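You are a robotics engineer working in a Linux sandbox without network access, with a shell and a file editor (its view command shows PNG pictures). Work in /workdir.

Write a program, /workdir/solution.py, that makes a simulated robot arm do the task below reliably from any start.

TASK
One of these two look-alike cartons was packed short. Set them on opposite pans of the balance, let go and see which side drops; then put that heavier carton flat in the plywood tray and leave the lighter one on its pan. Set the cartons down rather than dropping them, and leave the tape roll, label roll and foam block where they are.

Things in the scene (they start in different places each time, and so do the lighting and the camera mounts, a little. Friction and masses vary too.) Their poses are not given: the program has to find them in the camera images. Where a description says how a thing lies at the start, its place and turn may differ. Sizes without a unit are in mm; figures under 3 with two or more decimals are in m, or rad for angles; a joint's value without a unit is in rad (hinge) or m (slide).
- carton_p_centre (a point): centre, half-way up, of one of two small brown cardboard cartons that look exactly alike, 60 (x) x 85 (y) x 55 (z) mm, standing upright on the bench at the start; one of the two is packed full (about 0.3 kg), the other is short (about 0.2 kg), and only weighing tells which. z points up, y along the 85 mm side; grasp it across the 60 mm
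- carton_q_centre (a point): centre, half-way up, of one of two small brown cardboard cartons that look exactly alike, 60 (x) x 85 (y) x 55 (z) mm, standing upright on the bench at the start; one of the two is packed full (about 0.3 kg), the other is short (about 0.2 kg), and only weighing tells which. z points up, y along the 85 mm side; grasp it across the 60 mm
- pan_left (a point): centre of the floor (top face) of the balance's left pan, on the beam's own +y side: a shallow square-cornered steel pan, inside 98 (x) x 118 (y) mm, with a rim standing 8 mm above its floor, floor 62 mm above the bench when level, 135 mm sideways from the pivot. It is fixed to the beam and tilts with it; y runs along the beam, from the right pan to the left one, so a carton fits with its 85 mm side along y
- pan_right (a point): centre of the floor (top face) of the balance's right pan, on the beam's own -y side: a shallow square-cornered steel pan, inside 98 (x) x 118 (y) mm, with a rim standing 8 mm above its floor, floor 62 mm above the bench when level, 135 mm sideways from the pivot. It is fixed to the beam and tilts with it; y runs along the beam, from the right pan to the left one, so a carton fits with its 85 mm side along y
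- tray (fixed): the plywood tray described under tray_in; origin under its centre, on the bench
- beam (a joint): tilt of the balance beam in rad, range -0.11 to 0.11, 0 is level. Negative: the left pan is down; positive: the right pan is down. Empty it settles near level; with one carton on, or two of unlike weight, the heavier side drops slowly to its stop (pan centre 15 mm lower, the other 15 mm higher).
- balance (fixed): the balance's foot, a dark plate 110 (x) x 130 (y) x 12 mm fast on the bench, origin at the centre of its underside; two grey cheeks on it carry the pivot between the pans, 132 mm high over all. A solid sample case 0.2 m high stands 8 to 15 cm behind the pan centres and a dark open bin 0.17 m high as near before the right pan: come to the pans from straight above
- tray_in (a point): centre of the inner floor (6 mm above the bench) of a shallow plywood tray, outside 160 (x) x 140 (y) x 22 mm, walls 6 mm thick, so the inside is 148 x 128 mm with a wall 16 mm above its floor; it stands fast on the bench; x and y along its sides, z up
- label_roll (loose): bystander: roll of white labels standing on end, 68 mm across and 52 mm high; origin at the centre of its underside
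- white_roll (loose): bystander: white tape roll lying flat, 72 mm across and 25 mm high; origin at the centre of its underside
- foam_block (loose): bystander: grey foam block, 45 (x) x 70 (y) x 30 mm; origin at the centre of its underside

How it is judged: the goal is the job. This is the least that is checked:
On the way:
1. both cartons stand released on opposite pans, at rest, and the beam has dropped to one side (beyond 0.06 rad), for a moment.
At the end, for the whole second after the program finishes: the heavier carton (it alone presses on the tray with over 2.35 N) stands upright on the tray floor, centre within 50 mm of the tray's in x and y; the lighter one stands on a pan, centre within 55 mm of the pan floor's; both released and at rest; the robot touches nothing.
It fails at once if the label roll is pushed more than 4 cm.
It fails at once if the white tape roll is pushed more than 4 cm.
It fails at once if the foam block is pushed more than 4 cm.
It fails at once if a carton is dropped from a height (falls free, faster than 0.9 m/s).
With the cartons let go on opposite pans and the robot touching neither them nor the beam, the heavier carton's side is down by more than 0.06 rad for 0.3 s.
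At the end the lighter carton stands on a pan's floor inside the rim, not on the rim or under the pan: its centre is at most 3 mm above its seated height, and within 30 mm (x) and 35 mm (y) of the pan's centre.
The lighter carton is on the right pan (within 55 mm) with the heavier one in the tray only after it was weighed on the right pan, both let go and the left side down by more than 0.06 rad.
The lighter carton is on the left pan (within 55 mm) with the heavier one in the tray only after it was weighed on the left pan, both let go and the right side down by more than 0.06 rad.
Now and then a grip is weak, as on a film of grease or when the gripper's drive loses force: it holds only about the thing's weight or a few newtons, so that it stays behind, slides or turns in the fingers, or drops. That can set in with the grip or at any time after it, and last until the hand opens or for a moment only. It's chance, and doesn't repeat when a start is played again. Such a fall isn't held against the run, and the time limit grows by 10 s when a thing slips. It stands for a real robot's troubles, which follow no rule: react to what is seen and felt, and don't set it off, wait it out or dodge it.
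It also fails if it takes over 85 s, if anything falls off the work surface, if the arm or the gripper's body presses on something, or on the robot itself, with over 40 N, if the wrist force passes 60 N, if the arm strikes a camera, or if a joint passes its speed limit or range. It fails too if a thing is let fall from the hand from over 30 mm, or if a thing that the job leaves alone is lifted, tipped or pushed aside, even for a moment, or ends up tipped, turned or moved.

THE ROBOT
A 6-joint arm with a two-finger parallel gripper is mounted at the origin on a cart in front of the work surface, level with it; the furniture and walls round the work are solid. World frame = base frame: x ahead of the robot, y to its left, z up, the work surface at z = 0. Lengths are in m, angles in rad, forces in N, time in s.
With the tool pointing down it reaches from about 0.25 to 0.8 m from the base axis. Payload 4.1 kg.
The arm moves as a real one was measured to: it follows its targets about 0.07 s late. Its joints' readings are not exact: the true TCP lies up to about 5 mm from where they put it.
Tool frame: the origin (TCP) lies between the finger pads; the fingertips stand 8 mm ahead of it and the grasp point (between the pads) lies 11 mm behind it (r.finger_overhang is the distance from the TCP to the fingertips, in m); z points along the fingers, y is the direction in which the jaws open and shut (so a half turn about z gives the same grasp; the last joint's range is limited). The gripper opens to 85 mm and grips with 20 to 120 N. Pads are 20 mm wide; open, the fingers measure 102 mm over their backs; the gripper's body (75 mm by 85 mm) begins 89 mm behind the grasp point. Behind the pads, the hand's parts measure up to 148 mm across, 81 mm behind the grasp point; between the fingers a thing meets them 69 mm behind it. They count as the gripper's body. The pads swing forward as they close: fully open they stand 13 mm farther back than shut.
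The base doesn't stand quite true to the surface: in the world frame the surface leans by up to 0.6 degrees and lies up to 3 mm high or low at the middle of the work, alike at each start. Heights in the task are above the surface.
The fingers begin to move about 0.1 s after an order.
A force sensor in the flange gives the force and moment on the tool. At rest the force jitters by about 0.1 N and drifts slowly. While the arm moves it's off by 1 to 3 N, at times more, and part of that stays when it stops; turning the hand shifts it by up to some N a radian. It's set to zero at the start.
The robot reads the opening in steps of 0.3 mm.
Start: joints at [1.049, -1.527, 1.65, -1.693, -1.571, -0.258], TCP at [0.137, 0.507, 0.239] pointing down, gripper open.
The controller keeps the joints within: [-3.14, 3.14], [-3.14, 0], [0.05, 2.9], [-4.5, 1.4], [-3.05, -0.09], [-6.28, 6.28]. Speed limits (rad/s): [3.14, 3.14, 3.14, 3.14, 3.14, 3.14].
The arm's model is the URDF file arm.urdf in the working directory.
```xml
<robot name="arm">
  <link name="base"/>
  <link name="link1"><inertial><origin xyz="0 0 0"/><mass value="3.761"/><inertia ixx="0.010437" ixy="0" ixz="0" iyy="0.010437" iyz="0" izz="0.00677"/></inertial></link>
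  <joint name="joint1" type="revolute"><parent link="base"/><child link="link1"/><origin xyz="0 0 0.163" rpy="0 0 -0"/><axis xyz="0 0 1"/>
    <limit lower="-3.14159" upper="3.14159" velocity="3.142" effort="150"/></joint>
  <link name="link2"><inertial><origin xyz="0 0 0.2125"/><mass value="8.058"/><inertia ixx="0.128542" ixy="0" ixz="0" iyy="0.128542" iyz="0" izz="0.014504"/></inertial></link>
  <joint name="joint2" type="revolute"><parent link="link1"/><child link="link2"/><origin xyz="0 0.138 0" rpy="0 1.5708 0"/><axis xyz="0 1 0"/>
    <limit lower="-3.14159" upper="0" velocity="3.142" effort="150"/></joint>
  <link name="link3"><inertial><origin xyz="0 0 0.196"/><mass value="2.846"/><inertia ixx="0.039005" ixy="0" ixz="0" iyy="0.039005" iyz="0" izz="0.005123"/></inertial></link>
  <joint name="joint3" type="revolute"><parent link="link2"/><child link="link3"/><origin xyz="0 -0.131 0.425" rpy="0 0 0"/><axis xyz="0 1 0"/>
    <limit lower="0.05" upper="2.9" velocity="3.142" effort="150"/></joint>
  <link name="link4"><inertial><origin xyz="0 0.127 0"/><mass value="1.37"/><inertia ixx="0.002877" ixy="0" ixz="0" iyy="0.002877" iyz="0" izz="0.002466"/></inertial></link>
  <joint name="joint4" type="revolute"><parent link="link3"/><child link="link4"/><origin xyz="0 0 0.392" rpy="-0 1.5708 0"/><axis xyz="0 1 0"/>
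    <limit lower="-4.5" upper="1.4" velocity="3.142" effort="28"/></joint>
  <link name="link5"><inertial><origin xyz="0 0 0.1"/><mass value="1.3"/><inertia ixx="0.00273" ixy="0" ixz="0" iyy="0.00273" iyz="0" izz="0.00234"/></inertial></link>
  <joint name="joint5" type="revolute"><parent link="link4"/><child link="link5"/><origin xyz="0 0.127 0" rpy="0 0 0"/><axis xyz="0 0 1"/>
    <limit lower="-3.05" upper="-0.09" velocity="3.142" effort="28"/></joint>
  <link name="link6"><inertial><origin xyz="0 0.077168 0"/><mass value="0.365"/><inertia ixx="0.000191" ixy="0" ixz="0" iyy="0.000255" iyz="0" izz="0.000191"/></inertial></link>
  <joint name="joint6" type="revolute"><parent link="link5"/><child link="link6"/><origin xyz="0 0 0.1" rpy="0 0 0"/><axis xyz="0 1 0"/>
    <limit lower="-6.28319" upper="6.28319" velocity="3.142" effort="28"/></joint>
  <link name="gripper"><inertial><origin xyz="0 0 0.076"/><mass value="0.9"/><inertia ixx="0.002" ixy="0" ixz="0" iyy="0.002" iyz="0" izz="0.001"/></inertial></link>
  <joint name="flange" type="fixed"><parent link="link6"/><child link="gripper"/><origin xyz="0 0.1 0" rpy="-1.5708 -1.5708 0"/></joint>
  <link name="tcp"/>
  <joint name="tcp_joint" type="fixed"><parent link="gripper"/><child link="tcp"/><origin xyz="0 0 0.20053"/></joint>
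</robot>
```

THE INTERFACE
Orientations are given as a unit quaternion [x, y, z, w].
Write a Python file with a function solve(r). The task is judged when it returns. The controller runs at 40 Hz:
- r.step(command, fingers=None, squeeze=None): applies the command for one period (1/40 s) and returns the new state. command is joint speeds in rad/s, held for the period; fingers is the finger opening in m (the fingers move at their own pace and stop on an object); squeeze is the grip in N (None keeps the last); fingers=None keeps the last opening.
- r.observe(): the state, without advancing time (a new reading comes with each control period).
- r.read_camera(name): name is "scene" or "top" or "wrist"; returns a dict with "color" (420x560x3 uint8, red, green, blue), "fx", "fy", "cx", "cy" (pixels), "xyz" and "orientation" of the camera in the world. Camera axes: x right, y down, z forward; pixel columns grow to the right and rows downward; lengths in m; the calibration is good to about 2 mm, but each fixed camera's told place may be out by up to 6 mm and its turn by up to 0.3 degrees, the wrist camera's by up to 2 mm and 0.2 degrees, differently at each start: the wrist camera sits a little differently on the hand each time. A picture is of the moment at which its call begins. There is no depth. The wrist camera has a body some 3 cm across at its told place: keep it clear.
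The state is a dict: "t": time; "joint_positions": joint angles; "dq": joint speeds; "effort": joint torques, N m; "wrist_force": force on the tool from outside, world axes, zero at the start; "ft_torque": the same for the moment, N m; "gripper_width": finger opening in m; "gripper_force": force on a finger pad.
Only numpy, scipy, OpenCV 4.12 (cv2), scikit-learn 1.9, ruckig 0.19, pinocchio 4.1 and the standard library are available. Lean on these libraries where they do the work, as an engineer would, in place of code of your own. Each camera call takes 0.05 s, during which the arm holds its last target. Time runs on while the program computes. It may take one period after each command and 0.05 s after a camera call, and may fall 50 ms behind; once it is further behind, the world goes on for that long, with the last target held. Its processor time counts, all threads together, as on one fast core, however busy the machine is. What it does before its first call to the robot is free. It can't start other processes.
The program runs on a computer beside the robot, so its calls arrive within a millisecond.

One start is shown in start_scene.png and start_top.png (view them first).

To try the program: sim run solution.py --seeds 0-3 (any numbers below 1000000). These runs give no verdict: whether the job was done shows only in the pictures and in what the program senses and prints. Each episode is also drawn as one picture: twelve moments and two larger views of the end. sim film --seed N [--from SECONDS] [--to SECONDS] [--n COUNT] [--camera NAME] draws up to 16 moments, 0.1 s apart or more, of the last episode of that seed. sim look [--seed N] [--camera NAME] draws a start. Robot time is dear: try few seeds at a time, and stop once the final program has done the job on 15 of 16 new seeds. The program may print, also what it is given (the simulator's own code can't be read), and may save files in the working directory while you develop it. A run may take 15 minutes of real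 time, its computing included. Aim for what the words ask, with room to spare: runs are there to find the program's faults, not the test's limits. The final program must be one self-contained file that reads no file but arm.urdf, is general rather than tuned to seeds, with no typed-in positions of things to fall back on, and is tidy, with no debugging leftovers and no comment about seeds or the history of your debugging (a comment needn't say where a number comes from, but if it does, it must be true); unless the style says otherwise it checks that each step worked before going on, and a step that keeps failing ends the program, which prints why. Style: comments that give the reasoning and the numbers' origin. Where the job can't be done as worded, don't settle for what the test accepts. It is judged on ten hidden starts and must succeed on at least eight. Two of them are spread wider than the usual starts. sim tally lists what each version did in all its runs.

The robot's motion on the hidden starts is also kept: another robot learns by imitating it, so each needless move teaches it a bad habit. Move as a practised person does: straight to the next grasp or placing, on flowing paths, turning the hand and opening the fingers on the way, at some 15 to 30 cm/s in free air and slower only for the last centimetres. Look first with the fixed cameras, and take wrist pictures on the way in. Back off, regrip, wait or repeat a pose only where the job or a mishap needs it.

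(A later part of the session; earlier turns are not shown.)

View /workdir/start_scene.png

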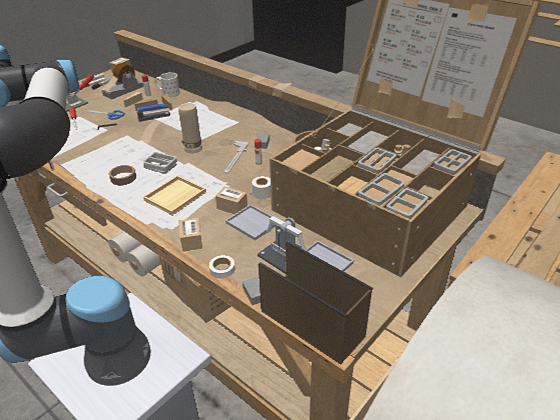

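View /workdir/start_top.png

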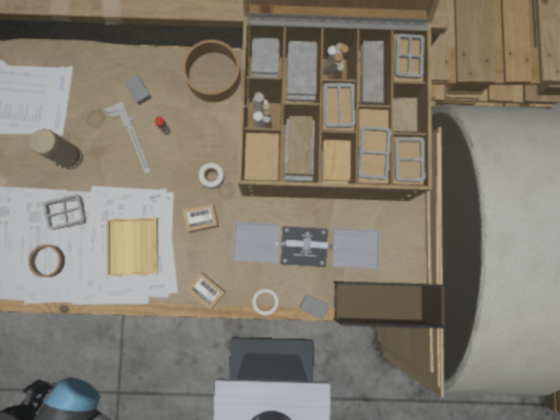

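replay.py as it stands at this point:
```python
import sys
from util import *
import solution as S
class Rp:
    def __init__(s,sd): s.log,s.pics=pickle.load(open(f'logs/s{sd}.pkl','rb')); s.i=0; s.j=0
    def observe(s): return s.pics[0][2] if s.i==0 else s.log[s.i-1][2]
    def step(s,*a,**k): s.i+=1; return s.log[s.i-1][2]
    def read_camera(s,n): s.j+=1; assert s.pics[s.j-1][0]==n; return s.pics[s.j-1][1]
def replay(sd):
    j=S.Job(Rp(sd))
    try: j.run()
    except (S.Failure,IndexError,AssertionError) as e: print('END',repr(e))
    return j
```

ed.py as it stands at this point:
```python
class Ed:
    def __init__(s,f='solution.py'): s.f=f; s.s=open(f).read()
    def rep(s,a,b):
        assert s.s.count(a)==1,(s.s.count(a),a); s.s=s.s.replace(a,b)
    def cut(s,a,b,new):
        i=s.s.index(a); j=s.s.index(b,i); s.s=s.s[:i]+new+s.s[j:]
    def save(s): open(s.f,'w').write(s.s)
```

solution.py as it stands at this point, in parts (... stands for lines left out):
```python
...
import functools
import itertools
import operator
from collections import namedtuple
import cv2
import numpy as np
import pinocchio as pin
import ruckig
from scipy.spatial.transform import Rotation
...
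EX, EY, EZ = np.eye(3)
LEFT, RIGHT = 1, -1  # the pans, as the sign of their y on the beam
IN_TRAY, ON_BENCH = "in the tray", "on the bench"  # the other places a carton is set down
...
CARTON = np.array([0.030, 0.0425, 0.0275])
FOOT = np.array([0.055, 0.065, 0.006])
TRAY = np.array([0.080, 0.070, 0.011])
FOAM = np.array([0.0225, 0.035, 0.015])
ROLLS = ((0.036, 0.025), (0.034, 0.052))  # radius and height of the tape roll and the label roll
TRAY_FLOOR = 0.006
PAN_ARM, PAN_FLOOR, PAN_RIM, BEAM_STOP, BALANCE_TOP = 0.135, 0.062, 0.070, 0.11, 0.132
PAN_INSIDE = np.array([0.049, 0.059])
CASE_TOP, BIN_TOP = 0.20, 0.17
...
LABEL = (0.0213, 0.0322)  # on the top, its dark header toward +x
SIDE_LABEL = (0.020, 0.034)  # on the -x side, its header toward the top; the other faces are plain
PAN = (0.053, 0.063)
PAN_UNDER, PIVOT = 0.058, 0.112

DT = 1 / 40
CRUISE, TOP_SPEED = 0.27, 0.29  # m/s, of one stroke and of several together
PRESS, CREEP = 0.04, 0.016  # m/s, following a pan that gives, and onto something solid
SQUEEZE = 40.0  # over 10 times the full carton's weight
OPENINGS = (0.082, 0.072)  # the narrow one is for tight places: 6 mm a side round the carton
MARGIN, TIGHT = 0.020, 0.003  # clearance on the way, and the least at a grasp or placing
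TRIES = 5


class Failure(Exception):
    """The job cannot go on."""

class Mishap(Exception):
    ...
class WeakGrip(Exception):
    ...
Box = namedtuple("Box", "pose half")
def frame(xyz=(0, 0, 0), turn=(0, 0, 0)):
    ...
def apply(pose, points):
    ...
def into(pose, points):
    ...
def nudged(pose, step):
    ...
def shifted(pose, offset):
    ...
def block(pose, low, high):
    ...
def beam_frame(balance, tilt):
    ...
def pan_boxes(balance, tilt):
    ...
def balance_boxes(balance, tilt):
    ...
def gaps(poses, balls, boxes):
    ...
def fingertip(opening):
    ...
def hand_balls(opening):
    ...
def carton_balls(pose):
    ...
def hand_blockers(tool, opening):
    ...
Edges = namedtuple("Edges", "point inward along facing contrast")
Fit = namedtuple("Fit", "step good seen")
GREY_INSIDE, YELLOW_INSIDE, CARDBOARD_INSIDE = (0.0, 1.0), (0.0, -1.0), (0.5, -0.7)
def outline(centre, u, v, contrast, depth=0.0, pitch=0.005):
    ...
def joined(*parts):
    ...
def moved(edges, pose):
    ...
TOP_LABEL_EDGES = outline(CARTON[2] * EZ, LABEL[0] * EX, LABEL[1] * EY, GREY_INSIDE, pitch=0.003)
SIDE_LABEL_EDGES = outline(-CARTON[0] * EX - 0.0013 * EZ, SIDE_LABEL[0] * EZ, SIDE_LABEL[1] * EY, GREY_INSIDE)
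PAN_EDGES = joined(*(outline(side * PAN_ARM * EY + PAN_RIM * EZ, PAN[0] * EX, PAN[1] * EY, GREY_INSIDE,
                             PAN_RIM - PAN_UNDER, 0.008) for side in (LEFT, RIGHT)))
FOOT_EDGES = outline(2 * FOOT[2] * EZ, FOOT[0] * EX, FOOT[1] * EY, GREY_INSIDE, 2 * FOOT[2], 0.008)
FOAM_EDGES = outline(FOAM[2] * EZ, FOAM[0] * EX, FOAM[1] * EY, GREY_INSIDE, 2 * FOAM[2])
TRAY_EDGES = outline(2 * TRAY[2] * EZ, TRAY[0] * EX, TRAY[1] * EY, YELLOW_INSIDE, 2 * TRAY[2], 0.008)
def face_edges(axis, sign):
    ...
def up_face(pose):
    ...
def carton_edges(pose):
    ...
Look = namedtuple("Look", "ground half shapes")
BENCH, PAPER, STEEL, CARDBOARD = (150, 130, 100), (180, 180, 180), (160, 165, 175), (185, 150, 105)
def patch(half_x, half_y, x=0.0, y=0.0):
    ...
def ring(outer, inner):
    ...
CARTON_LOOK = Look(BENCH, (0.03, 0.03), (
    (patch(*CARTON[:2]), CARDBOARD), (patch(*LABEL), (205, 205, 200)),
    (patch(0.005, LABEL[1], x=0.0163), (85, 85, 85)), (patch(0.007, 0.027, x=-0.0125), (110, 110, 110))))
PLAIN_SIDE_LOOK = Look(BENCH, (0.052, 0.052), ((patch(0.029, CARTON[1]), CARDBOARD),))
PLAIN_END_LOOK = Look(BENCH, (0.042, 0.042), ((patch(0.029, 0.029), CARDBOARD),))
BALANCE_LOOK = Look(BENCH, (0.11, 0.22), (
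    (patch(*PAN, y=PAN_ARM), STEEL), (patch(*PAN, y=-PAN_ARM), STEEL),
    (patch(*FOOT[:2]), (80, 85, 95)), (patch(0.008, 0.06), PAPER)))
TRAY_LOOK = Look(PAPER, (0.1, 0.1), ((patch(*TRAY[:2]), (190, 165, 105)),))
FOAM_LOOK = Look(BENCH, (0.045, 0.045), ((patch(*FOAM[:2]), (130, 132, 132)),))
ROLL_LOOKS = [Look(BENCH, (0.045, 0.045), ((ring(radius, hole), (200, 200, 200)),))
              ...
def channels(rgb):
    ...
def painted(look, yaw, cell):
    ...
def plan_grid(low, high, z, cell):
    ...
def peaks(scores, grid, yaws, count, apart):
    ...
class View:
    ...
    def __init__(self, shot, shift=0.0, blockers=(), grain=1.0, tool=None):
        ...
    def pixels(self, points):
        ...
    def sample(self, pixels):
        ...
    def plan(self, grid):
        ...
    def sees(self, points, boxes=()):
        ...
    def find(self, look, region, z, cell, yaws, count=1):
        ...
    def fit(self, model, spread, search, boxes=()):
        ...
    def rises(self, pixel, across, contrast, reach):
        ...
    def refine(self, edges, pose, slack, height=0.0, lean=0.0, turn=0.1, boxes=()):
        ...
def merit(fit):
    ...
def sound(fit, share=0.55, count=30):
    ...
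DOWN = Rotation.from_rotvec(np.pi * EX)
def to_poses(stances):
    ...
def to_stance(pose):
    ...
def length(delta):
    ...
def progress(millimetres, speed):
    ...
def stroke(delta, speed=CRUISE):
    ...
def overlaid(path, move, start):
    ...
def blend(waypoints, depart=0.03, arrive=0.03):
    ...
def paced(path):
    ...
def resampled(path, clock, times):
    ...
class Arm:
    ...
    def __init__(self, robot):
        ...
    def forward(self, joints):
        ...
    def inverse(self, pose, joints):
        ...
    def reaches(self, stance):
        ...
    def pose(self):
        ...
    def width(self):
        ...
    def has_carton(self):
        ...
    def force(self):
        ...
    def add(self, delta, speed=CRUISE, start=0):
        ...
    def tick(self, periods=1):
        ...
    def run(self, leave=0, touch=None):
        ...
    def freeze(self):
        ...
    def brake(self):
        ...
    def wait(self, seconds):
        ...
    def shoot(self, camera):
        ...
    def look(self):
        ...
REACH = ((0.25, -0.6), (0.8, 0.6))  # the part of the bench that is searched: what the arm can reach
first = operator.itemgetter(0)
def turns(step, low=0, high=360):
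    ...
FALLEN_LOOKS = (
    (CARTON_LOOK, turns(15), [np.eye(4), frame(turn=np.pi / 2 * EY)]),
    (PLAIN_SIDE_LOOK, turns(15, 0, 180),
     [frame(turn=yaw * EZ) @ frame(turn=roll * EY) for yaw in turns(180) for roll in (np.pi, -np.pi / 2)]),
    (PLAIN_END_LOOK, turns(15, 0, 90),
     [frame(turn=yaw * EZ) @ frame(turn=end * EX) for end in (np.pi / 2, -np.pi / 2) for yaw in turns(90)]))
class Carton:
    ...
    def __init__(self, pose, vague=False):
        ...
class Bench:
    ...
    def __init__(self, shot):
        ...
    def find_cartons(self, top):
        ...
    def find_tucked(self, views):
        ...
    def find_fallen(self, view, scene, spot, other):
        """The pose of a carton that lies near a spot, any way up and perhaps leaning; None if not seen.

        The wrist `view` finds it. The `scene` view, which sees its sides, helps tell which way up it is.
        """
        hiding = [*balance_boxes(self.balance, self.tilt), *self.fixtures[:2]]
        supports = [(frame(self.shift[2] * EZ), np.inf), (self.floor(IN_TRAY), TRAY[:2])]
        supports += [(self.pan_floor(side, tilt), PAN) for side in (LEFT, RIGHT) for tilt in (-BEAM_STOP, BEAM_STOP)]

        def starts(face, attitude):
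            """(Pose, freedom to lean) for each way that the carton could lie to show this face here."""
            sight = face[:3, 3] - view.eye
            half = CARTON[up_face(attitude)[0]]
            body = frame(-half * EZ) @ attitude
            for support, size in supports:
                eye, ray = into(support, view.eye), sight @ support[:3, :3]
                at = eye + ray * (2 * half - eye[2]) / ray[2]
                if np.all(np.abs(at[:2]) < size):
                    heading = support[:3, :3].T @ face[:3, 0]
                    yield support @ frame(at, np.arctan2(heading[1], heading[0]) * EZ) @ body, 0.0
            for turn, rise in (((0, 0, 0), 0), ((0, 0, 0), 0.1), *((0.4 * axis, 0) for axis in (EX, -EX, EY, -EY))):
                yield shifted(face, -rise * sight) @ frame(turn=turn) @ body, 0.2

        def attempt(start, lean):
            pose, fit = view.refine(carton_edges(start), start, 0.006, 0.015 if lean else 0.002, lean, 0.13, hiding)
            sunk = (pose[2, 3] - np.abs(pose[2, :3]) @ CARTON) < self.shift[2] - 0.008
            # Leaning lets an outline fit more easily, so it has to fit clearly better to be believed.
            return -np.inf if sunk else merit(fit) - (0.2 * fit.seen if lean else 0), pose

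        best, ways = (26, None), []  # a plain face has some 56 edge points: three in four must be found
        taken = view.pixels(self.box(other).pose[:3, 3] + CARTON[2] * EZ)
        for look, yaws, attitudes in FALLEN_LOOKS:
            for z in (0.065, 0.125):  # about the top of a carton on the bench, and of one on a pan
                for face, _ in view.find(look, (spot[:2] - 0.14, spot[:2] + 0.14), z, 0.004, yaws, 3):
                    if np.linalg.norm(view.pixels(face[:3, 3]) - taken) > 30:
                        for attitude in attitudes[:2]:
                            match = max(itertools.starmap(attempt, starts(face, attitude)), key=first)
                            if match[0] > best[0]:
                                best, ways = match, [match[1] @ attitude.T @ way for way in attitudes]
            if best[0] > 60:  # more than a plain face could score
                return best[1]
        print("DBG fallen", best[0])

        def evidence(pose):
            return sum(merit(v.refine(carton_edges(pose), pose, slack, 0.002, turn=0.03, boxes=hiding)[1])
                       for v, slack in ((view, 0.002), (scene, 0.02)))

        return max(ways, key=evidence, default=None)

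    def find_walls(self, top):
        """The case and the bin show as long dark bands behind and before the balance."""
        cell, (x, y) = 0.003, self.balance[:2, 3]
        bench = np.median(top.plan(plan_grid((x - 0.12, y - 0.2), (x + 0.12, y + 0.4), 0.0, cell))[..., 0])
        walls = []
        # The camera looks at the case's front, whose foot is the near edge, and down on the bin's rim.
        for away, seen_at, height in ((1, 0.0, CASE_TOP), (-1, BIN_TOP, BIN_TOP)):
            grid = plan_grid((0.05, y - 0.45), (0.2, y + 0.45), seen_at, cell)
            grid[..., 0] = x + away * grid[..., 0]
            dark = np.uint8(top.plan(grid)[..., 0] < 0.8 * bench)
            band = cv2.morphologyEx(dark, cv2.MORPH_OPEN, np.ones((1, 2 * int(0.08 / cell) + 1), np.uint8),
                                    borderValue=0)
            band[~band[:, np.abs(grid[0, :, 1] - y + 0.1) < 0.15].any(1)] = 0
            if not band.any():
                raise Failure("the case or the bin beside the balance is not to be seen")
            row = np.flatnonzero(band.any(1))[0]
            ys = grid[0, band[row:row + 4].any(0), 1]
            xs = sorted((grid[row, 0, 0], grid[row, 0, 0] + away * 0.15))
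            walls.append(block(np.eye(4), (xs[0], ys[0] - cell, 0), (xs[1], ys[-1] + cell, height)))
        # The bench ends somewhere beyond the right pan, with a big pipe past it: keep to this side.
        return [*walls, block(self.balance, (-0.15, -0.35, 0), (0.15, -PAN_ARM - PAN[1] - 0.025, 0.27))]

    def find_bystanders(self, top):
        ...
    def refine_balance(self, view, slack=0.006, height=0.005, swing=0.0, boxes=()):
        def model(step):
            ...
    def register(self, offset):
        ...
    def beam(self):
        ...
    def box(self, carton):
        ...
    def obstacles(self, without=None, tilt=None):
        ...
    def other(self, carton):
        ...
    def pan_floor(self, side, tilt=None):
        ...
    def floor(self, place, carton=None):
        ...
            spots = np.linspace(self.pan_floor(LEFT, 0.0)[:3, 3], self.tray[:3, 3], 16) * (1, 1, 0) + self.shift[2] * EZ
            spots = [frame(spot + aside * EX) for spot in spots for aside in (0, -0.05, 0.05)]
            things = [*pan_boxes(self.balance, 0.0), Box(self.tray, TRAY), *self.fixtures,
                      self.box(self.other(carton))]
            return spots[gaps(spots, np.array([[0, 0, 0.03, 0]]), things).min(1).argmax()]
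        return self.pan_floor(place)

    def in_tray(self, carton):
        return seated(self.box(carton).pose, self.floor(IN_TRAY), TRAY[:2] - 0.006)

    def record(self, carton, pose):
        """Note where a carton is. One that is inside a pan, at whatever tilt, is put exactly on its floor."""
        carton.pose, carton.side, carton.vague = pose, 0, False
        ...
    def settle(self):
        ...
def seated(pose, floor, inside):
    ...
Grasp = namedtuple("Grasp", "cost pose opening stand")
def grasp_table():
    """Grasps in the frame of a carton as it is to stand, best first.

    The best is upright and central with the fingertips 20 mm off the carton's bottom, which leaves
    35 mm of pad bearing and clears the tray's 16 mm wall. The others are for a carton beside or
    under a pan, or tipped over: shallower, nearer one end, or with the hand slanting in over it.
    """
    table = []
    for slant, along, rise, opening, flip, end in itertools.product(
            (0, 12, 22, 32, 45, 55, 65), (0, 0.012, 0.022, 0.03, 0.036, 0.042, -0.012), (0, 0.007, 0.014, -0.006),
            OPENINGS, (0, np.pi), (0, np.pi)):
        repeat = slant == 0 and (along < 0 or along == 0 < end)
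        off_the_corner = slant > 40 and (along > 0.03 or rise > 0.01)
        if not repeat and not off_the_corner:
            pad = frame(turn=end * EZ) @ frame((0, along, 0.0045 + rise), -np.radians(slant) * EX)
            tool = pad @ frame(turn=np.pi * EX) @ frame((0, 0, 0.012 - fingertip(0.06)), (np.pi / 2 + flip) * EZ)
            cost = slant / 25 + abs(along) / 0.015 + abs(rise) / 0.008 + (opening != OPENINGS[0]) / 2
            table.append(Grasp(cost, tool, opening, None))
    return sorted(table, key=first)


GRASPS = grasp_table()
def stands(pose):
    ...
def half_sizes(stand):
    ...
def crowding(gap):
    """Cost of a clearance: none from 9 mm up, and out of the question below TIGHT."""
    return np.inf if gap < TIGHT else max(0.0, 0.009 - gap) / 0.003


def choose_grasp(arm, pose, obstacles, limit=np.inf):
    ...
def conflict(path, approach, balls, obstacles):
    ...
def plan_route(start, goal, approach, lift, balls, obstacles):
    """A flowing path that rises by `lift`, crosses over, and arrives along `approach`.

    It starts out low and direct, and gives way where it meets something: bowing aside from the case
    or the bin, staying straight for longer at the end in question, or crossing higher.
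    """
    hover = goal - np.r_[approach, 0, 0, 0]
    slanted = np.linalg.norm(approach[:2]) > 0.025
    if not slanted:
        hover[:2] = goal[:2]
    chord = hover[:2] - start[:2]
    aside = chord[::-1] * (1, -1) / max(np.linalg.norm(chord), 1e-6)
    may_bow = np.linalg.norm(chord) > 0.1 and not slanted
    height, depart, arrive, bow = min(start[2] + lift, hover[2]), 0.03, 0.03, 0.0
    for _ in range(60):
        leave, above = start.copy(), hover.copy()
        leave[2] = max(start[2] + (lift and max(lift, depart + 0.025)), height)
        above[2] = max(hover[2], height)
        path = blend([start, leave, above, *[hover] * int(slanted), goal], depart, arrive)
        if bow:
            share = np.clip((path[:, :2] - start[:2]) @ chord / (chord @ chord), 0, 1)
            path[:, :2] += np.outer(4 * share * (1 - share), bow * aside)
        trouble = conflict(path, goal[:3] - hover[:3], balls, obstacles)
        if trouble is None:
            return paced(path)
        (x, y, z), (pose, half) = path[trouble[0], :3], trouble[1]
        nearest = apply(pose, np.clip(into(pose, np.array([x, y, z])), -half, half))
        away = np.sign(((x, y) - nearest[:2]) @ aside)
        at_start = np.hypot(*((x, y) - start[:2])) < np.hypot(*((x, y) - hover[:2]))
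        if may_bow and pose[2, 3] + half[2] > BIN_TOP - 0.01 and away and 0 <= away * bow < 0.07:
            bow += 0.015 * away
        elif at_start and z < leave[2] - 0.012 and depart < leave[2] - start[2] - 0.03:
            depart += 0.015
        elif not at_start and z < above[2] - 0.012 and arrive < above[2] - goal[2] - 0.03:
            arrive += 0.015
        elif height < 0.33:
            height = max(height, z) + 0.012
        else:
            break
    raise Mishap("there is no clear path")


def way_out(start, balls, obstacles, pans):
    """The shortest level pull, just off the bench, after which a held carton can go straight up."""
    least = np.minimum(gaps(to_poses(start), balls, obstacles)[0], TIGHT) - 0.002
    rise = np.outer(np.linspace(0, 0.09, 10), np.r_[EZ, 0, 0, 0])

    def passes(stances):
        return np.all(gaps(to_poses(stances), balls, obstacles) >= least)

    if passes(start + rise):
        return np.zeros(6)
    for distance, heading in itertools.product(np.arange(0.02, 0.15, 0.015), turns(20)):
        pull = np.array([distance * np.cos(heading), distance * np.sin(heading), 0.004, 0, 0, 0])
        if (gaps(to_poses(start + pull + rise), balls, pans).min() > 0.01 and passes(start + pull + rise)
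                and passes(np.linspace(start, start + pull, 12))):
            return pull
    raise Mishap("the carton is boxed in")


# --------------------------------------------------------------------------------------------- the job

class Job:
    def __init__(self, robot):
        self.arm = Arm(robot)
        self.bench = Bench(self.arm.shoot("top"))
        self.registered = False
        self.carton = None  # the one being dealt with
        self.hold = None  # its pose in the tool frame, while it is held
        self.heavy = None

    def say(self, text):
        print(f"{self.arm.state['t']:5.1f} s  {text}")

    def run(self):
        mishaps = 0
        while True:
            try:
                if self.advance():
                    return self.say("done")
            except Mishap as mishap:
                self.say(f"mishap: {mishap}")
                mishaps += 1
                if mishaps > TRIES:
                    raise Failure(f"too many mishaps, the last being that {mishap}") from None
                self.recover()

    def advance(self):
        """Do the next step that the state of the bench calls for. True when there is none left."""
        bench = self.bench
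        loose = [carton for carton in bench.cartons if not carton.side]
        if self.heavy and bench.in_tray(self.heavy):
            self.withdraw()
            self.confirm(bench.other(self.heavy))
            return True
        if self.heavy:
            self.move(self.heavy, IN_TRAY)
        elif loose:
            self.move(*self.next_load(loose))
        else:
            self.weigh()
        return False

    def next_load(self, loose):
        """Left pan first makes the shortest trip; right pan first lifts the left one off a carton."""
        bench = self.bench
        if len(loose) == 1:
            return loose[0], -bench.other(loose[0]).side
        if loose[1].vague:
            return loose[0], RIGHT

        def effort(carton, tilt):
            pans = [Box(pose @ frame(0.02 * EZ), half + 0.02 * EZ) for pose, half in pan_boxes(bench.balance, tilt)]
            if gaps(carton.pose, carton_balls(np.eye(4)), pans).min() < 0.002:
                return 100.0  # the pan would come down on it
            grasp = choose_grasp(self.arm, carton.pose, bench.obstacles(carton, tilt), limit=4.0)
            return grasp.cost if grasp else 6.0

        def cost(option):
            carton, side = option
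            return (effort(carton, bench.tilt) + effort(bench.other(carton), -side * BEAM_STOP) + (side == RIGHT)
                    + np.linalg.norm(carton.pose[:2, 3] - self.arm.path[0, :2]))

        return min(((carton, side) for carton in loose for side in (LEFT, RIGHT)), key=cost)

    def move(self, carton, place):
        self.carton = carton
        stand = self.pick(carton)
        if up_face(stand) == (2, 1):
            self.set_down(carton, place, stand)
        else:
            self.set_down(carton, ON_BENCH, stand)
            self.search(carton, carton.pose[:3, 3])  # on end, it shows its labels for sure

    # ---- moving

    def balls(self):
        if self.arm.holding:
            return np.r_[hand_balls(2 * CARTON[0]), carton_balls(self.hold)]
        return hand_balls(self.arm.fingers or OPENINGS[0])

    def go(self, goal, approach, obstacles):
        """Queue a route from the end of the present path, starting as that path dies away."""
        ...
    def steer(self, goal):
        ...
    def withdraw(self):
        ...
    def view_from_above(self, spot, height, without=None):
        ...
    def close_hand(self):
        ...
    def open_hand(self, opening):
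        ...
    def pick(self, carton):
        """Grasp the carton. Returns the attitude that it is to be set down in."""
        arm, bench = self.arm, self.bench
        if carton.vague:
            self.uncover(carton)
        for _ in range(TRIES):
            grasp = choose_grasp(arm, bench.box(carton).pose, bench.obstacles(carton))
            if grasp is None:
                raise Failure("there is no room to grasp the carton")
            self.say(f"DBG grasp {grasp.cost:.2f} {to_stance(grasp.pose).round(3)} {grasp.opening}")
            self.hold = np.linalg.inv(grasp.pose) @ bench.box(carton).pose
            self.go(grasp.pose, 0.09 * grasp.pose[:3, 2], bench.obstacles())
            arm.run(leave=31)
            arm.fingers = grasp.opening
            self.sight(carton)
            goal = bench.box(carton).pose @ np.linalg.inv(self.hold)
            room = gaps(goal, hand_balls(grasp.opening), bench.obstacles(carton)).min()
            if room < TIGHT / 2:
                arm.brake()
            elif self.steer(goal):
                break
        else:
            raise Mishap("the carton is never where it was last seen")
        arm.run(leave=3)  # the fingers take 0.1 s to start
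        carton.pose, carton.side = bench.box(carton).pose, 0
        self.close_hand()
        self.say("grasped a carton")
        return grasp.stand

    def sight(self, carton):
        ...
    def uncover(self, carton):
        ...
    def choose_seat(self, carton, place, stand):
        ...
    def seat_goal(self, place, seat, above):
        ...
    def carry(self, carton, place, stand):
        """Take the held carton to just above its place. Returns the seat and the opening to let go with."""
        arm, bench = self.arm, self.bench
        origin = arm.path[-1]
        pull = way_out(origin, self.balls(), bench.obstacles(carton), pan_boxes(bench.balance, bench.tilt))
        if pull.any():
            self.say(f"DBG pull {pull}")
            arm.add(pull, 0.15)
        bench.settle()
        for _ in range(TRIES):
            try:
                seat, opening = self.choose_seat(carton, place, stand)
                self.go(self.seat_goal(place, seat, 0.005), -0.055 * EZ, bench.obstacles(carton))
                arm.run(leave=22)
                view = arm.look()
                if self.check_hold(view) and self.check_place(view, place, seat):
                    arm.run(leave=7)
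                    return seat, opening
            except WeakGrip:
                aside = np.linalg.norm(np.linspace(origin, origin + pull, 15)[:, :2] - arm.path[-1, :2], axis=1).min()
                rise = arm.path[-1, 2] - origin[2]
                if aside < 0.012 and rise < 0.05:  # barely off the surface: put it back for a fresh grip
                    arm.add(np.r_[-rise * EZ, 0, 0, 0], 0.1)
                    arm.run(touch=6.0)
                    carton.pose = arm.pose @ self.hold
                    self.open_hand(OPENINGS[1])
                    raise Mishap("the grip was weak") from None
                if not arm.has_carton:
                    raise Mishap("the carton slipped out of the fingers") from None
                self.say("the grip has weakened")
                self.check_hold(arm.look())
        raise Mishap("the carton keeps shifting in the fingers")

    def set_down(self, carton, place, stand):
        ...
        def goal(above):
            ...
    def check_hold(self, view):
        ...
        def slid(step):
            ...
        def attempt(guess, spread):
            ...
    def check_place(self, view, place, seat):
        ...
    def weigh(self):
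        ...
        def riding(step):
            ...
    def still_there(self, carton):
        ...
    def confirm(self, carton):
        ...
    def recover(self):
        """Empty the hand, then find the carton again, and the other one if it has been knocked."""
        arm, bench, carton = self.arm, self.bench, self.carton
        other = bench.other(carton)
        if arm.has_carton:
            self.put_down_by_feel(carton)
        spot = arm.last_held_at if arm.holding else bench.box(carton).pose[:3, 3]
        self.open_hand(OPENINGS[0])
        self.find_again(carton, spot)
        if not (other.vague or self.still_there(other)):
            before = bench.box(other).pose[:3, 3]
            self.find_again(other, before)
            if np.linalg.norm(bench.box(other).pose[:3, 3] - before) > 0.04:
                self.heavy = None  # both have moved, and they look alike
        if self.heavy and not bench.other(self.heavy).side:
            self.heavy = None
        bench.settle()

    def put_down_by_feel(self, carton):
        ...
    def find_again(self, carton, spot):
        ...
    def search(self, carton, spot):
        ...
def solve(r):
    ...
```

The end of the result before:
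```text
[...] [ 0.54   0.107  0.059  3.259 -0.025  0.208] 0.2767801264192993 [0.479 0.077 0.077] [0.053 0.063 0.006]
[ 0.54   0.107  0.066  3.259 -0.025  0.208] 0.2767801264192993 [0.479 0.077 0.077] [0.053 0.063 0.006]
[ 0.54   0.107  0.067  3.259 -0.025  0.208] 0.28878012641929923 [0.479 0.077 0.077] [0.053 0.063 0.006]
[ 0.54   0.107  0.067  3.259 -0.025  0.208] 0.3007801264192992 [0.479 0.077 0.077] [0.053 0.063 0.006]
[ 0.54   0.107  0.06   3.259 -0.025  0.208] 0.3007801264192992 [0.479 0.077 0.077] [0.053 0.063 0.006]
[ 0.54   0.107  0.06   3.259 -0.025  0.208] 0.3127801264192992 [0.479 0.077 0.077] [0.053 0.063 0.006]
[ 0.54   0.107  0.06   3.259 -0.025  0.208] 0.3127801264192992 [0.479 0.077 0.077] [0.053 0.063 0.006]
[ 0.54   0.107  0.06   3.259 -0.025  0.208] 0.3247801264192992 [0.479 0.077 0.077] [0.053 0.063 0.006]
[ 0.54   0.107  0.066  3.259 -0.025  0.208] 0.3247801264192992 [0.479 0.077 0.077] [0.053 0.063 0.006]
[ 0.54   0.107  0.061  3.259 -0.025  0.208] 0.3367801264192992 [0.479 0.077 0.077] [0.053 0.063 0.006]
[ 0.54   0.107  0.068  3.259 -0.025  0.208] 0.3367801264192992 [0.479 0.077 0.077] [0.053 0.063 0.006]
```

```bash
cd /workdir && cat > t3.py <<'E'
from replay import *
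import time
np.set_printoptions(precision=3,suppress=True,linewidth=200)
b,path,target=pickle.load(open('b64.pkl','rb'))
class R:
    def observe(s): return dict(joint_positions=target,wrist_force=np.zeros(3))
arm=S.Arm(R()); c=[c for c in b.cartons if not c.side][0]
rng=np.random.default_rng(0); obs=b.obstacles(c); n=0; bad=0; nopath=0; tight=0; T=[]; noout=0
while n<150:
    pose=S.frame((rng.uniform(.42,.6),rng.uniform(.10,.22),.025),rng.uniform(0,6.28)*S.EZ)
    if S.gaps(pose,S.carton_balls(np.eye(4)),obs[2:5]+obs[6:]).min()<.01: continue
    if S.gaps(S.shifted(pose,.02*S.EZ),S.carton_balls(np.eye(4)),obs[:1]).min()>.005: continue
    n+=1; t=time.process_time(); g=S.choose_grasp(arm,pose,obs); T.append(time.process_time()-t)
    if g is None: bad+=1; print('none',pose[:2,3],np.degrees(np.arctan2(pose[1,0],pose[0,0]))%180); continue
    gap=S.gaps(g.pose,S.hand_balls(g.opening),obs).min(); tight+=gap<.003
    try: S.plan_route(np.r_[pose[:2,3]-.02,.17,1.57,0,0],S.to_stance(g.pose),.09*g.pose[:3,2],0,S.hand_balls(.082),obs+[S.Box(pose,S.CARTON)])
    except S.Mishap:
        nopath+=1; print('nopath',gap,g.opening,S.to_stance(g.pose))
    try: S.way_out(S.to_stance(g.pose),np.r_[S.hand_balls(.06),S.carton_balls(np.linalg.inv(g.pose)@pose)],obs,obs[:2])
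    except S.Mishap: noout+=1; print('noout',gap,pose[:2,3],S.to_stance(g.pose))
print(n,'bad',bad,'tight',tight,'nopath',nopath,'noout',noout,'cpu',np.mean(T),max(T))
E
python t3.py
```

```text
none [0.544 0.147] 48.610086066643134
nopath 0.00847937873005867 0.082 [0.578 0.156 0.02  3.03  0.023 0.208]
none [0.537 0.133] 72.82650816178462
none [0.476 0.132] 130.56575005061143
none [0.523 0.101] 98.01270036303755
nopath 0.0034544762074947364 0.072 [0.58  0.128 0.02  2.894 0.051 0.203]
nopath 0.012083188518881797 0.082 [ 0.524  0.166  0.024  0.247 -0.234  0.931]
nopath 0.009150221556425095 0.082 [ 0.557  0.198  0.02   0.307 -0.063  0.2  ]
nopath 0.009140370026230813 0.082 [ 0.574  0.138  0.02   3.25  -0.023  0.208]
none [0.483 0.121] 140.93144532814495
none [0.545 0.139] 63.115496898225835
none [0.52  0.101] 76.54758247899288
none [0.551 0.11 ] 126.9232523343178
none [0.515 0.127] 99.77397917312703
nopath 0.008363864928483964 0.082 [ 0.436  0.172  0.02   0.242  0.05  -0.203]
150 bad 9 tight 0 nopath 6 noout 0 cpu 0.7513308411266666 2.9220673180000034
```

```bash
cd /workdir && python - <<'E'
from ed import Ed
e=Ed()
e.rep("slanted = np.linalg.norm(approach[:2]) > 0.025","slanted = np.linalg.norm(approach[:2]) > 0.15 * abs(approach[2])  # more than a pan's tilt")
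e.rep("(0, 12, 22, 32, 45, 55, 65), (0, 0.012, 0.022, 0.03, 0.036, 0.042, -0.012), (0, 0.007, 0.014, -0.006),\n            OPENINGS,",
      "(0, 12, 22, 32, 45, 55, 65), (0, 0.012, 0.022, 0.03, 0.036, 0.042, 0.045, -0.012),\n            (0, 0.007, 0.014, -0.006), OPENINGS,")
e.rep('''            cost = slant / 25 + abs(along) / 0.015 + abs(rise) / 0.008 + (opening != OPENINGS[0]) / 2
''','''            cost = slant / 25 + abs(along) / 0.015 + abs(rise) / 0.008 + (opening != OPENINGS[0]) / 2
            cost += 3 * (along > CARTON[1])  # under half of the pads' width bears
''')
e.rep('''    """Cost of a clearance: none from 9 mm up, and out of the question below TIGHT."""
    return np.inf if gap < TIGHT else max(0.0, 0.009 - gap) / 0.003
''','''    """Cost of a clearance: none from 9 mm up, and a last resort below TIGHT."""
    return np.inf if gap < 0.0005 else max(0.0, 0.009 - gap) / 0.003 + max(0.0, TIGHT - gap) / 0.0005
''')
e.rep("MARGIN, TIGHT = 0.020, 0.003  # clearance on the way, and the least at a grasp or placing","MARGIN, TIGHT = 0.020, 0.003  # clearance on the way, and in the tightest spots")
e.rep('''            room = gaps(goal, hand_balls(grasp.opening), bench.obstacles(carton)).min()
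            if room < TIGHT / 2:
''','''            planned, room = gaps([grasp.pose, goal], hand_balls(grasp.opening), bench.obstacles(carton)).min(1)
            if room < min(planned, TIGHT) - 0.0015:
''')
e.save()
E
python t3.py
```

```text
none [0.537 0.133] 72.82650816178462
none [0.523 0.101] 98.01270036303755
nopath 0.012083188518881797 0.082 [ 0.524  0.166  0.024  0.247 -0.234  0.931]
noout 0.001705239415168762 [0.483 0.121] [ 0.46   0.092  0.015  0.889  0.434 -0.352]
none [0.545 0.139] 63.115496898225835
none [0.551 0.11 ] 126.9232523343178
none [0.515 0.127] 99.77397917312703
150 bad 5 tight 8 nopath 1 noout 1 cpu 0.73172732314 3.110219440999998
```

```bash
cd /workdir && python - <<'E'
from ed import Ed
e=Ed()
e.cut('''        print("DBG fallen", best[0])''','''    def find_walls''','''        return self.way_round(ways, view, scene) if ways else None

    def way_round(self, ways, view, scene):
        """Of poses that differ only in which face is where, the one whose labels the two views bear out."""
        hiding = [*balance_boxes(self.balance, self.tilt), *self.fixtures[:2]]
        return max(ways, key=lambda pose: sum(
            merit(picture.refine(carton_edges(pose), pose, slack, 0.002, turn=0.03, boxes=hiding)[1])
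            for picture, slack in ((view, 0.003), (scene, 0.02))))

''')
e.cut('''    def move(self, carton, place):''','''    # ---- moving''','''    def move(self, carton, place):
        self.carton = carton
        stand = self.pick(carton)
        upright = up_face(stand) == (2, 1)
        # Over the right pan a hand slanted by 35 degrees or more would meet the pivot or the pipe.
        awkward = place == RIGHT and -(stand @ np.linalg.inv(self.hold))[2, 2] < np.cos(np.radians(35))
        self.set_down(carton, place if upright and not awkward else ON_BENCH, stand)
        if not upright:  # on end, both of its labels are in the open, whichever way it lay before
            view = self.view_from_above(carton.pose[:3, 3], 0.27)
            ways = [carton.pose @ frame(turn=a * EY) @ frame(turn=b * EX) for a in turns(90) for b in turns(180)]
            carton.pose = self.bench.way_round(ways, view, View(self.arm.shoot("scene")))

''')
e.rep('''        pull = way_out(origin, self.balls(), bench.obstacles(carton), pan_boxes(bench.balance, bench.tilt))
        if pull.any():
''','''        pull = np.zeros(6)
        if not bench.on_balance(carton):
            pull = way_out(origin, self.balls(), bench.obstacles(carton), pan_boxes(bench.balance, bench.tilt))
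        if pull.any():
''')
e.rep('''    def in_tray(self, carton):''','''    def on_balance(self, carton):
        """Properly seated or not: on the bench, even on end, a carton's centre is below the pans."""
        return self.box(carton).pose[2, 3] - self.shift[2] > PAN_UNDER

    def in_tray(self, carton):''')
e.rep('''            self.heavy = None
        bench.settle()
''','''            self.heavy = None
        if carton.side or not bench.on_balance(carton):  # else it lies askew there, and the tilt is as seen
            bench.settle()
''')
e.save()
E
cat > t4.py <<'E'
from replay import *
np.set_printoptions(precision=3,suppress=True,linewidth=200)
b,path,target=pickle.load(open('b64.pkl','rb'))
log,pics=pickle.load(open('logs/s64.pkl','rb'))
class R:
    def observe(s): return pics[8][2]
    def read_camera(s,n): return pics[8][1]
arm=S.Arm(R()); v=arm.look(); sc=S.View(pics[9][1]); b.tilt=0
P=np.eye(4); P[:3]=[[-0.847,0,-0.532,0.573],[0.532,0,-0.847,0.257],[0,-1,0,.04]]; P=S.nudged(P,(0,.001,-.002,0,0,.04))
ways=[P@S.frame(turn=a*S.EY)@S.frame(turn=c*S.EX) for a in S.turns(90) for c in S.turns(180)]
hid=[*S.balance_boxes(b.balance,0),*b.fixtures[:2]]
for w in ways: print([p.refine(S.carton_edges(w),w,s,.002,turn=.03,boxes=hid)[1][1:] for p,s in ((v,.003),(sc,.02))])
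print(b.way_round(ways,v,sc))
E
python t4.py; python mock.py 2>&1 | cut -c1-170
```

```text
[(46, 46), (90, 104)]
[(55, 116), (45, 46)]
[(57, 116), (64, 140)]
[(22, 46), (64, 79)]
[(78, 158), (56, 88)]
[(65, 88), (102, 146)]
[(31, 88), (45, 46)]
[(65, 158), (51, 116)]
[[-0.868  0.    -0.498  0.573]
 [ 0.498  0.    -0.868  0.258]
 [ 0.    -1.     0.     0.038]
 [ 0.     0.     0.     1.   ]]
i0 17.1 v1.4 ['0.16', '0.73', '0.08'] ['0.14', '0.68', '0.12']   0.14/2.1s/8ms 0.12/1.7s/8ms 0.18/2.7s/23ms 0.20/2.1s/8ms 0.14/2.5s/16ms []
i1 18.3 v1.0 ['0.20', '1.14', '0.03'] ['0.05', '1.14', '0.13'] pull  0.14/1.6s/6ms 0.12/1.9s/10ms 0.18/2.9s/23ms 0.16/1.2s/8ms 0.18/3.6s/24ms []
i2 18.7 v0.7 ['0.14', '0.42', '0.04'] ['0.02', '0.42', '0.12']   0.14/2.1s/7ms 0.13/2.1s/11ms 0.18/3.1s/30ms 0.20/2.1s/6ms 0.13/2.9s/7ms []
i3 18.0 v1.4 ['0.60', '0.09', '0.05'] ['0.80', '0.16', '0.12']   0.14/2.0s/5ms 0.12/1.8s/8ms 0.18/2.8s/17ms 0.16/1.2s/5ms 0.18/3.8s/15ms []
i4 18.3 v1.7 ['1.31', '0.45', '0.03'] ['0.63', '0.47', '0.25'] pull  0.14/1.6s/7ms 0.12/1.8s/9ms 0.25/3.2s/47ms 0.20/2.1s/5ms 0.14/2.5s/10ms []
i5 17.1 v1.7 ['0.13', '0.67', '0.08'] ['0.28', '0.73', '0.27']   0.14/1.6s/8ms 0.12/1.6s/6ms 0.18/2.6s/13ms 0.16/1.2s/4ms 0.19/3.6s/22ms []
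i6 17.5 v1.1 ['0.47', '1.38', '0.06'] ['0.27', '1.35', '0.13']   0.14/1.6s/8ms 0.13/2.0s/7ms 0.18/2.9s/24ms 0.20/2.1s/6ms 0.14/2.4s/12ms []
i7 16.8 v1.3 ['0.91', '0.44', '0.03'] ['0.78', '0.45', '0.18']   0.14/1.9s/8ms 0.12/1.6s/6ms 0.18/2.6s/19ms 0.16/1.2s/6ms 0.18/3.3s/24ms []
i8 18.7 v1.2 ['0.56', '0.74', '0.09'] ['0.56', '0.68', '0.25']   0.14/2.3s/23ms 0.13/1.9s/8ms 0.18/2.9s/27ms 0.20/2.1s/5ms 0.13/3.0s/11ms []
i9 18.9 v1.5 ['3.23', '0.97', '0.05'] ['1.71', '0.95', '0.11'] pull  0.14/2.3s/11ms 0.13/1.9s/7ms 0.18/2.9s/16ms 0.16/1.2s/5ms 0.18/3.5s/25ms []
i10 17.1 v1.2 ['0.60', '1.05', '0.08'] ['0.62', '1.12', '0.17']   0.14/1.9s/6ms 0.12/1.9s/8ms 0.18/2.6s/19ms 0.20/2.1s/8ms 0.14/2.4s/10ms []
i11 19.5 v0.8 ['0.13', '0.55', '0.10'] ['0.07', '0.48', '0.30']   0.14/2.3s/6ms 0.13/2.3s/12ms 0.18/3.4s/19ms 0.16/1.2s/5ms 0.19/3.9s/24ms []
i12 17.1 v2.0 ['0.96', '0.28', '0.13'] ['1.30', '0.41', '0.11']   0.14/2.0s/9ms 0.12/1.7s/5ms 0.18/2.7s/16ms 0.20/2.1s/5ms 0.13/2.6s/8ms []
i13 17.2 v1.6 ['0.83', '2.16', '0.13'] ['0.48', '1.47', '0.17']   0.14/1.9s/8ms 0.13/2.1s/7ms 0.18/2.5s/27ms 0.16/1.2s/7ms 0.18/3.4s/25ms []
i14 17.6 v1.3 ['0.47', '1.10', '0.05'] ['0.56', '1.13', '0.18']   0.14/1.6s/6ms 0.12/1.9s/9ms 0.24/3.1s/44ms 0.20/2.1s/6ms 0.14/2.5s/9ms []
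i15 15.6 v1.7 ['0.40', '0.78', '0.10'] ['0.69', '0.71', '0.31']   0.14/1.6s/8ms 0.12/1.6s/5ms 0.18/2.1s/18ms 0.16/1.2s/5ms 0.18/3.0s/16ms []
i16 17.9 v0.8 ['0.13', '0.48', '0.04'] ['0.29', '0.48', '0.24']   0.14/2.1s/6ms 0.13/2.0s/8ms 0.18/3.0s/26ms 0.20/2.1s/4ms 0.13/2.6s/10ms []
i17 17.9 v1.1 ['0.13', '1.29', '0.06'] ['0.02', '1.32', '0.18']   0.14/1.9s/10ms 0.13/2.0s/4ms 0.18/2.8s/10ms 0.16/1.2s/4ms 0.19/3.6s/16ms []
i18 18.9 v1.0 ['0.18', '0.12', '0.09'] ['0.44', '0.12', '0.13']   0.14/2.0s/8ms 0.13/2.2s/7ms 0.18/3.3s/19ms 0.20/2.1s/8ms 0.13/3.0s/11ms []
i19 18.3 v1.7 ['0.13', '1.56', '0.08'] ['0.03', '1.25', '0.15']   0.14/2.1s/6ms 0.13/1.9s/6ms 0.18/2.9s/11ms 0.16/1.2s/4ms 0.18/3.9s/19ms []
i20 17.7 v1.4 ['0.31', '0.28', '0.12'] ['0.64', '0.21', '0.46']   0.14/1.9s/12ms 0.13/1.9s/6ms 0.18/2.9s/11ms 0.20/2.1s/5ms 0.13/2.6s/10ms []
i21 17.4 v1.6 ['1.54', '0.67', '0.06'] ['1.47', '0.64', '0.14']   0.14/2.1s/8ms 0.12/1.6s/9ms 0.18/2.6s/31ms 0.16/1.2s/4ms 0.19/3.4s/19ms []
i22 18.2 v1.3 ['1.36', '1.51', '0.08'] ['1.53', '0.98', '0.33']   0.14/2.1s/11ms 0.13/2.6s/8ms 0.18/2.7s/22ms 0.20/2.1s/6ms 0.14/2.4s/10ms []
i23 18.7 v1.8 ['1.08', '1.34', '0.02'] ['1.21', '1.35', '0.14']   0.14/2.0s/11ms 0.13/2.1s/7ms 0.18/3.1s/17ms 0.16/1.2s/6ms 0.19/3.9s/30ms []
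24 18.7 v1.5 ['1.54', '1.54', '0.04'] ['1.45', '0.99', '0.12']   0.14/2.1s/10ms 0.21/2.3s/37ms 0.23/3.2s/71ms 0.20/2.1s/9ms 0.13/2.7s/11ms []
26 17.8 v1.7 ['0.72', '1.33', '0.03'] ['0.84', '1.33', '0.21']   0.14/1.9s/9ms 0.13/2.0s/14ms 0.18/2.9s/29ms 0.16/1.2s/4ms 0.18/3.5s/25ms []
27 16.8 v1.7 ['5.50', '1.06', '0.13'] ['1.26', '0.96', '0.33'] pull R1st 0.19/2.5s/35ms 0.16/2.2s/17ms 0.16/1.9s/21ms 0.16/1.2s/7ms 0.14/2.4s/12ms []
25 18.3 v1.3 ['0.32', '0.85', '0.05'] ['0.23', '0.83', '0.22']   0.14/1.6s/13ms 0.13/2.1s/11ms 0.18/3.1s/22ms 0.16/1.2s/3ms 0.18/3.6s/24ms []
29 17.3 v1.7 ['1.07', '1.03', '0.06'] ['1.12', '0.99', '0.12']   0.14/1.9s/8ms 0.12/1.8s/9ms 0.18/2.7s/29ms 0.20/2.1s/10ms 0.13/2.5s/15ms []
28 17.4 v1.7 ['0.84', '0.40', '0.06'] ['0.91', '0.38', '0.13']   0.14/1.7s/7ms 0.12/1.7s/9ms 0.25/3.1s/62ms 0.16/1.2s/5ms 0.19/3.4s/22ms []
30 20.4 v2.3 ['1.31', '10.04', '1.49'] ['0.96', '0.76', '0.15'] pull R1st 0.17/2.5s/17ms 0.17/2.0s/9ms 0.17/3.4s/8ms 0.16/1.6s/8ms 0.15/1.4s/5ms 0.14/2.0s/10ms []
31 16.2 v1.1 ['0.91', '3.23', '0.14'] ['0.53', '0.26', '0.36']   0.14/1.6s/6ms 0.12/1.5s/5ms 0.18/2.2s/15ms 0.16/1.1s/5ms 0.19/3.4s/17ms []
34 16.5 v1.1 ['0.70', '0.29', '0.03'] ['0.56', '0.32', '0.23']   0.14/1.7s/12ms 0.12/1.6s/9ms 0.18/2.6s/36ms 0.20/2.1s/8ms 0.14/2.3s/15ms []
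33 16.9 v1.2 ['1.09', '0.05', '0.05'] ['0.90', '0.11', '0.31']   0.14/1.7s/9ms 0.12/1.6s/5ms 0.18/2.5s/14ms 0.16/1.2s/4ms 0.19/3.4s/19ms []
35 17.0 v1.8 ['1.54', '0.80', '0.13'] ['1.20', '0.91', '0.20']   0.14/2.0s/11ms 0.12/1.7s/5ms 0.18/2.7s/12ms 0.20/2.1s/5ms 0.14/2.5s/9ms []
32 18.3 v1.7 ['1.19', '0.12', '0.10'] ['1.17', '0.12', '0.11']   0.14/2.0s/6ms 0.13/2.0s/11ms 0.18/3.1s/12ms 0.16/1.2s/8ms 0.19/3.7s/34ms []
37 18.0 v1.3 ['0.13', '0.27', '0.13'] ['0.46', '0.39', '0.15']   0.14/1.7s/11ms 0.13/1.9s/13ms 0.24/3.2s/80ms 0.20/2.1s/10ms 0.13/2.7s/17ms []
38 20.4 v1.4 ['0.87', '4.16', '0.05'] ['0.96', '1.41', '0.11'] pull R1st 0.18/2.6s/35ms 0.17/2.0s/14ms 0.17/1.7s/9ms 0.15/2.0s/12ms 0.16/1.6s/9ms 0.19/3.5s/36ms []
36 17.3 v1.1 ['0.49', '1.12', '0.06'] ['0.29', '1.09', '0.13']   0.14/1.9s/8ms 0.12/1.8s/8ms 0.18/2.6s/22ms 0.20/2.1s/9ms 0.13/2.6s/13ms []
39 18.5 v1.7 ['1.39', '0.28', '0.10'] ['1.38', '0.37', '0.40']   0.14/2.3s/11ms 0.12/1.9s/5ms 0.18/2.9s/16ms 0.16/1.2s/5ms 0.18/4.0s/19ms []
40 17.9 v1.8 ['0.87', '1.79', '0.09'] ['1.13', '1.73', '0.11']   0.14/2.0s/13ms 0.13/2.3s/8ms 0.18/2.6s/17ms 0.20/2.1s/8ms 0.13/2.6s/12ms []
41 7.5 v1.6 ['1.36', '10.48'] ['1.57']  R1st 0.18/2.5s/33ms 0.17/2.0s/14ms ['  7.5 s  mishap: there is no clear path', 'giving up: recover']
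42 17.9 v1.3 ['1.22', '0.07', '0.04'] ['1.12', '0.13', '0.22']   0.14/2.0s/19ms 0.12/1.8s/9ms 0.18/2.8s/23ms 0.20/2.1s/5ms 0.13/2.9s/8ms []
43 19.5 v1.5 ['0.27', '1.35', '0.08'] ['0.52', '1.41', '0.15']   0.14/2.1s/10ms 0.13/2.4s/10ms 0.18/3.4s/26ms 0.16/1.2s/9ms 0.19/4.0s/55ms []
45 17.3 v0.8 ['0.18', '0.29', '0.05'] ['0.27', '0.29', '0.25']   0.14/1.6s/11ms 0.12/1.9s/8ms 0.18/2.9s/19ms 0.20/2.1s/6ms 0.14/2.5s/13ms []
44 19.7 v0.8 ['0.42', '0.10', '0.05'] ['0.34', '0.13', '0.27']   0.14/2.3s/9ms 0.13/2.4s/19ms 0.18/3.4s/39ms 0.16/1.2s/7ms 0.19/4.0s/26ms []
47 16.7 v1.3 ['1.02', '0.16', '0.18'] ['0.58', '0.28', '0.23']   0.14/1.7s/10ms 0.12/1.8s/7ms 0.18/2.5s/24ms 0.20/2.1s/7ms 0.14/2.5s/11ms []
46 17.4 v1.5 ['1.31', '0.27', '0.15'] ['0.92', '0.42', '0.47']   0.14/1.9s/7ms 0.12/1.8s/15ms 0.18/2.7s/25ms 0.16/1.2s/10ms 0.19/3.5s/35ms []
48 16.8 v1.1 ['0.78', '0.04', '0.03'] ['0.67', '0.11', '0.16']   0.14/1.6s/6ms 0.12/1.6s/8ms 0.18/2.6s/14ms 0.20/2.1s/4ms 0.14/2.4s/13ms []
49 17.5 v1.8 ['0.77', '0.08', '0.05'] ['0.96', '0.15', '0.27']   0.14/1.8s/9ms 0.12/1.8s/5ms 0.18/2.8s/13ms 0.16/1.2s/8ms 0.18/3.6s/33ms []
50 16.8 v1.0 ['0.44', '0.33', '0.08'] ['0.19', '0.41', '0.13']   0.14/1.9s/7ms 0.12/1.7s/6ms 0.18/2.7s/26ms 0.20/2.1s/8ms 0.14/2.4s/17ms []
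51 17.7 v1.5 ['0.14', '0.86', '0.03'] ['0.02', '0.86', '0.12']   0.14/1.6s/14ms 0.12/1.9s/18ms 0.18/2.9s/25ms 0.16/1.2s/6ms 0.18/3.5s/27ms []
52 17.2 v1.1 ['0.91', '0.35', '0.07'] ['0.68', '0.41', '0.19']   0.14/1.7s/8ms 0.12/1.9s/6ms 0.18/2.8s/19ms 0.20/2.1s/5ms 0.14/2.5s/12ms []
53 18.5 v1.7 ['0.91', '1.33', '0.06'] ['0.84', '1.30', '0.20']   0.14/1.9s/8ms 0.13/2.0s/7ms 0.18/3.1s/25ms 0.16/1.2s/8ms 0.19/3.8s/38ms []
54 18.1 v0.8 ['0.13', '1.08', '0.03'] ['0.01', '1.08', '0.24']   0.14/2.2s/8ms 0.13/2.0s/7ms 0.18/3.1s/18ms 0.20/2.1s/6ms 0.13/2.7s/11ms []
55 18.1 v1.2 ['1.81', '1.40', '0.04'] ['0.84', '1.39', '0.12'] pull  0.14/1.6s/16ms 0.12/2.0s/9ms 0.18/2.8s/35ms 0.16/1.2s/7ms 0.18/3.5s/31ms []
56 16.8 v1.5 ['1.06', '0.66', '0.05'] ['0.87', '0.69', '0.24']   0.14/1.9s/9ms 0.12/1.6s/8ms 0.18/2.6s/18ms 0.20/2.1s/7ms 0.14/2.5s/11ms []
57 17.7 v1.7 ['0.56', '0.82', '0.04'] ['0.65', '0.81', '0.14']   0.14/2.0s/19ms 0.12/1.7s/10ms 0.18/2.7s/27ms 0.16/1.2s/9ms 0.19/3.7s/44ms []
58 17.1 v1.4 ['1.57', '1.56', '0.04'] ['1.41', '0.96', '0.20']   0.14/2.0s/10ms 0.13/2.6s/7ms 0.18/2.4s/22ms 0.20/2.1s/6ms 0.14/1.9s/15ms []
59 17.8 v1.1 ['0.62', '1.26', '0.09'] ['0.36', '1.21', '0.34']   0.14/1.8s/18ms 0.13/1.9s/6ms 0.18/2.9s/28ms 0.16/1.2s/5ms 0.18/3.6s/31ms []
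```

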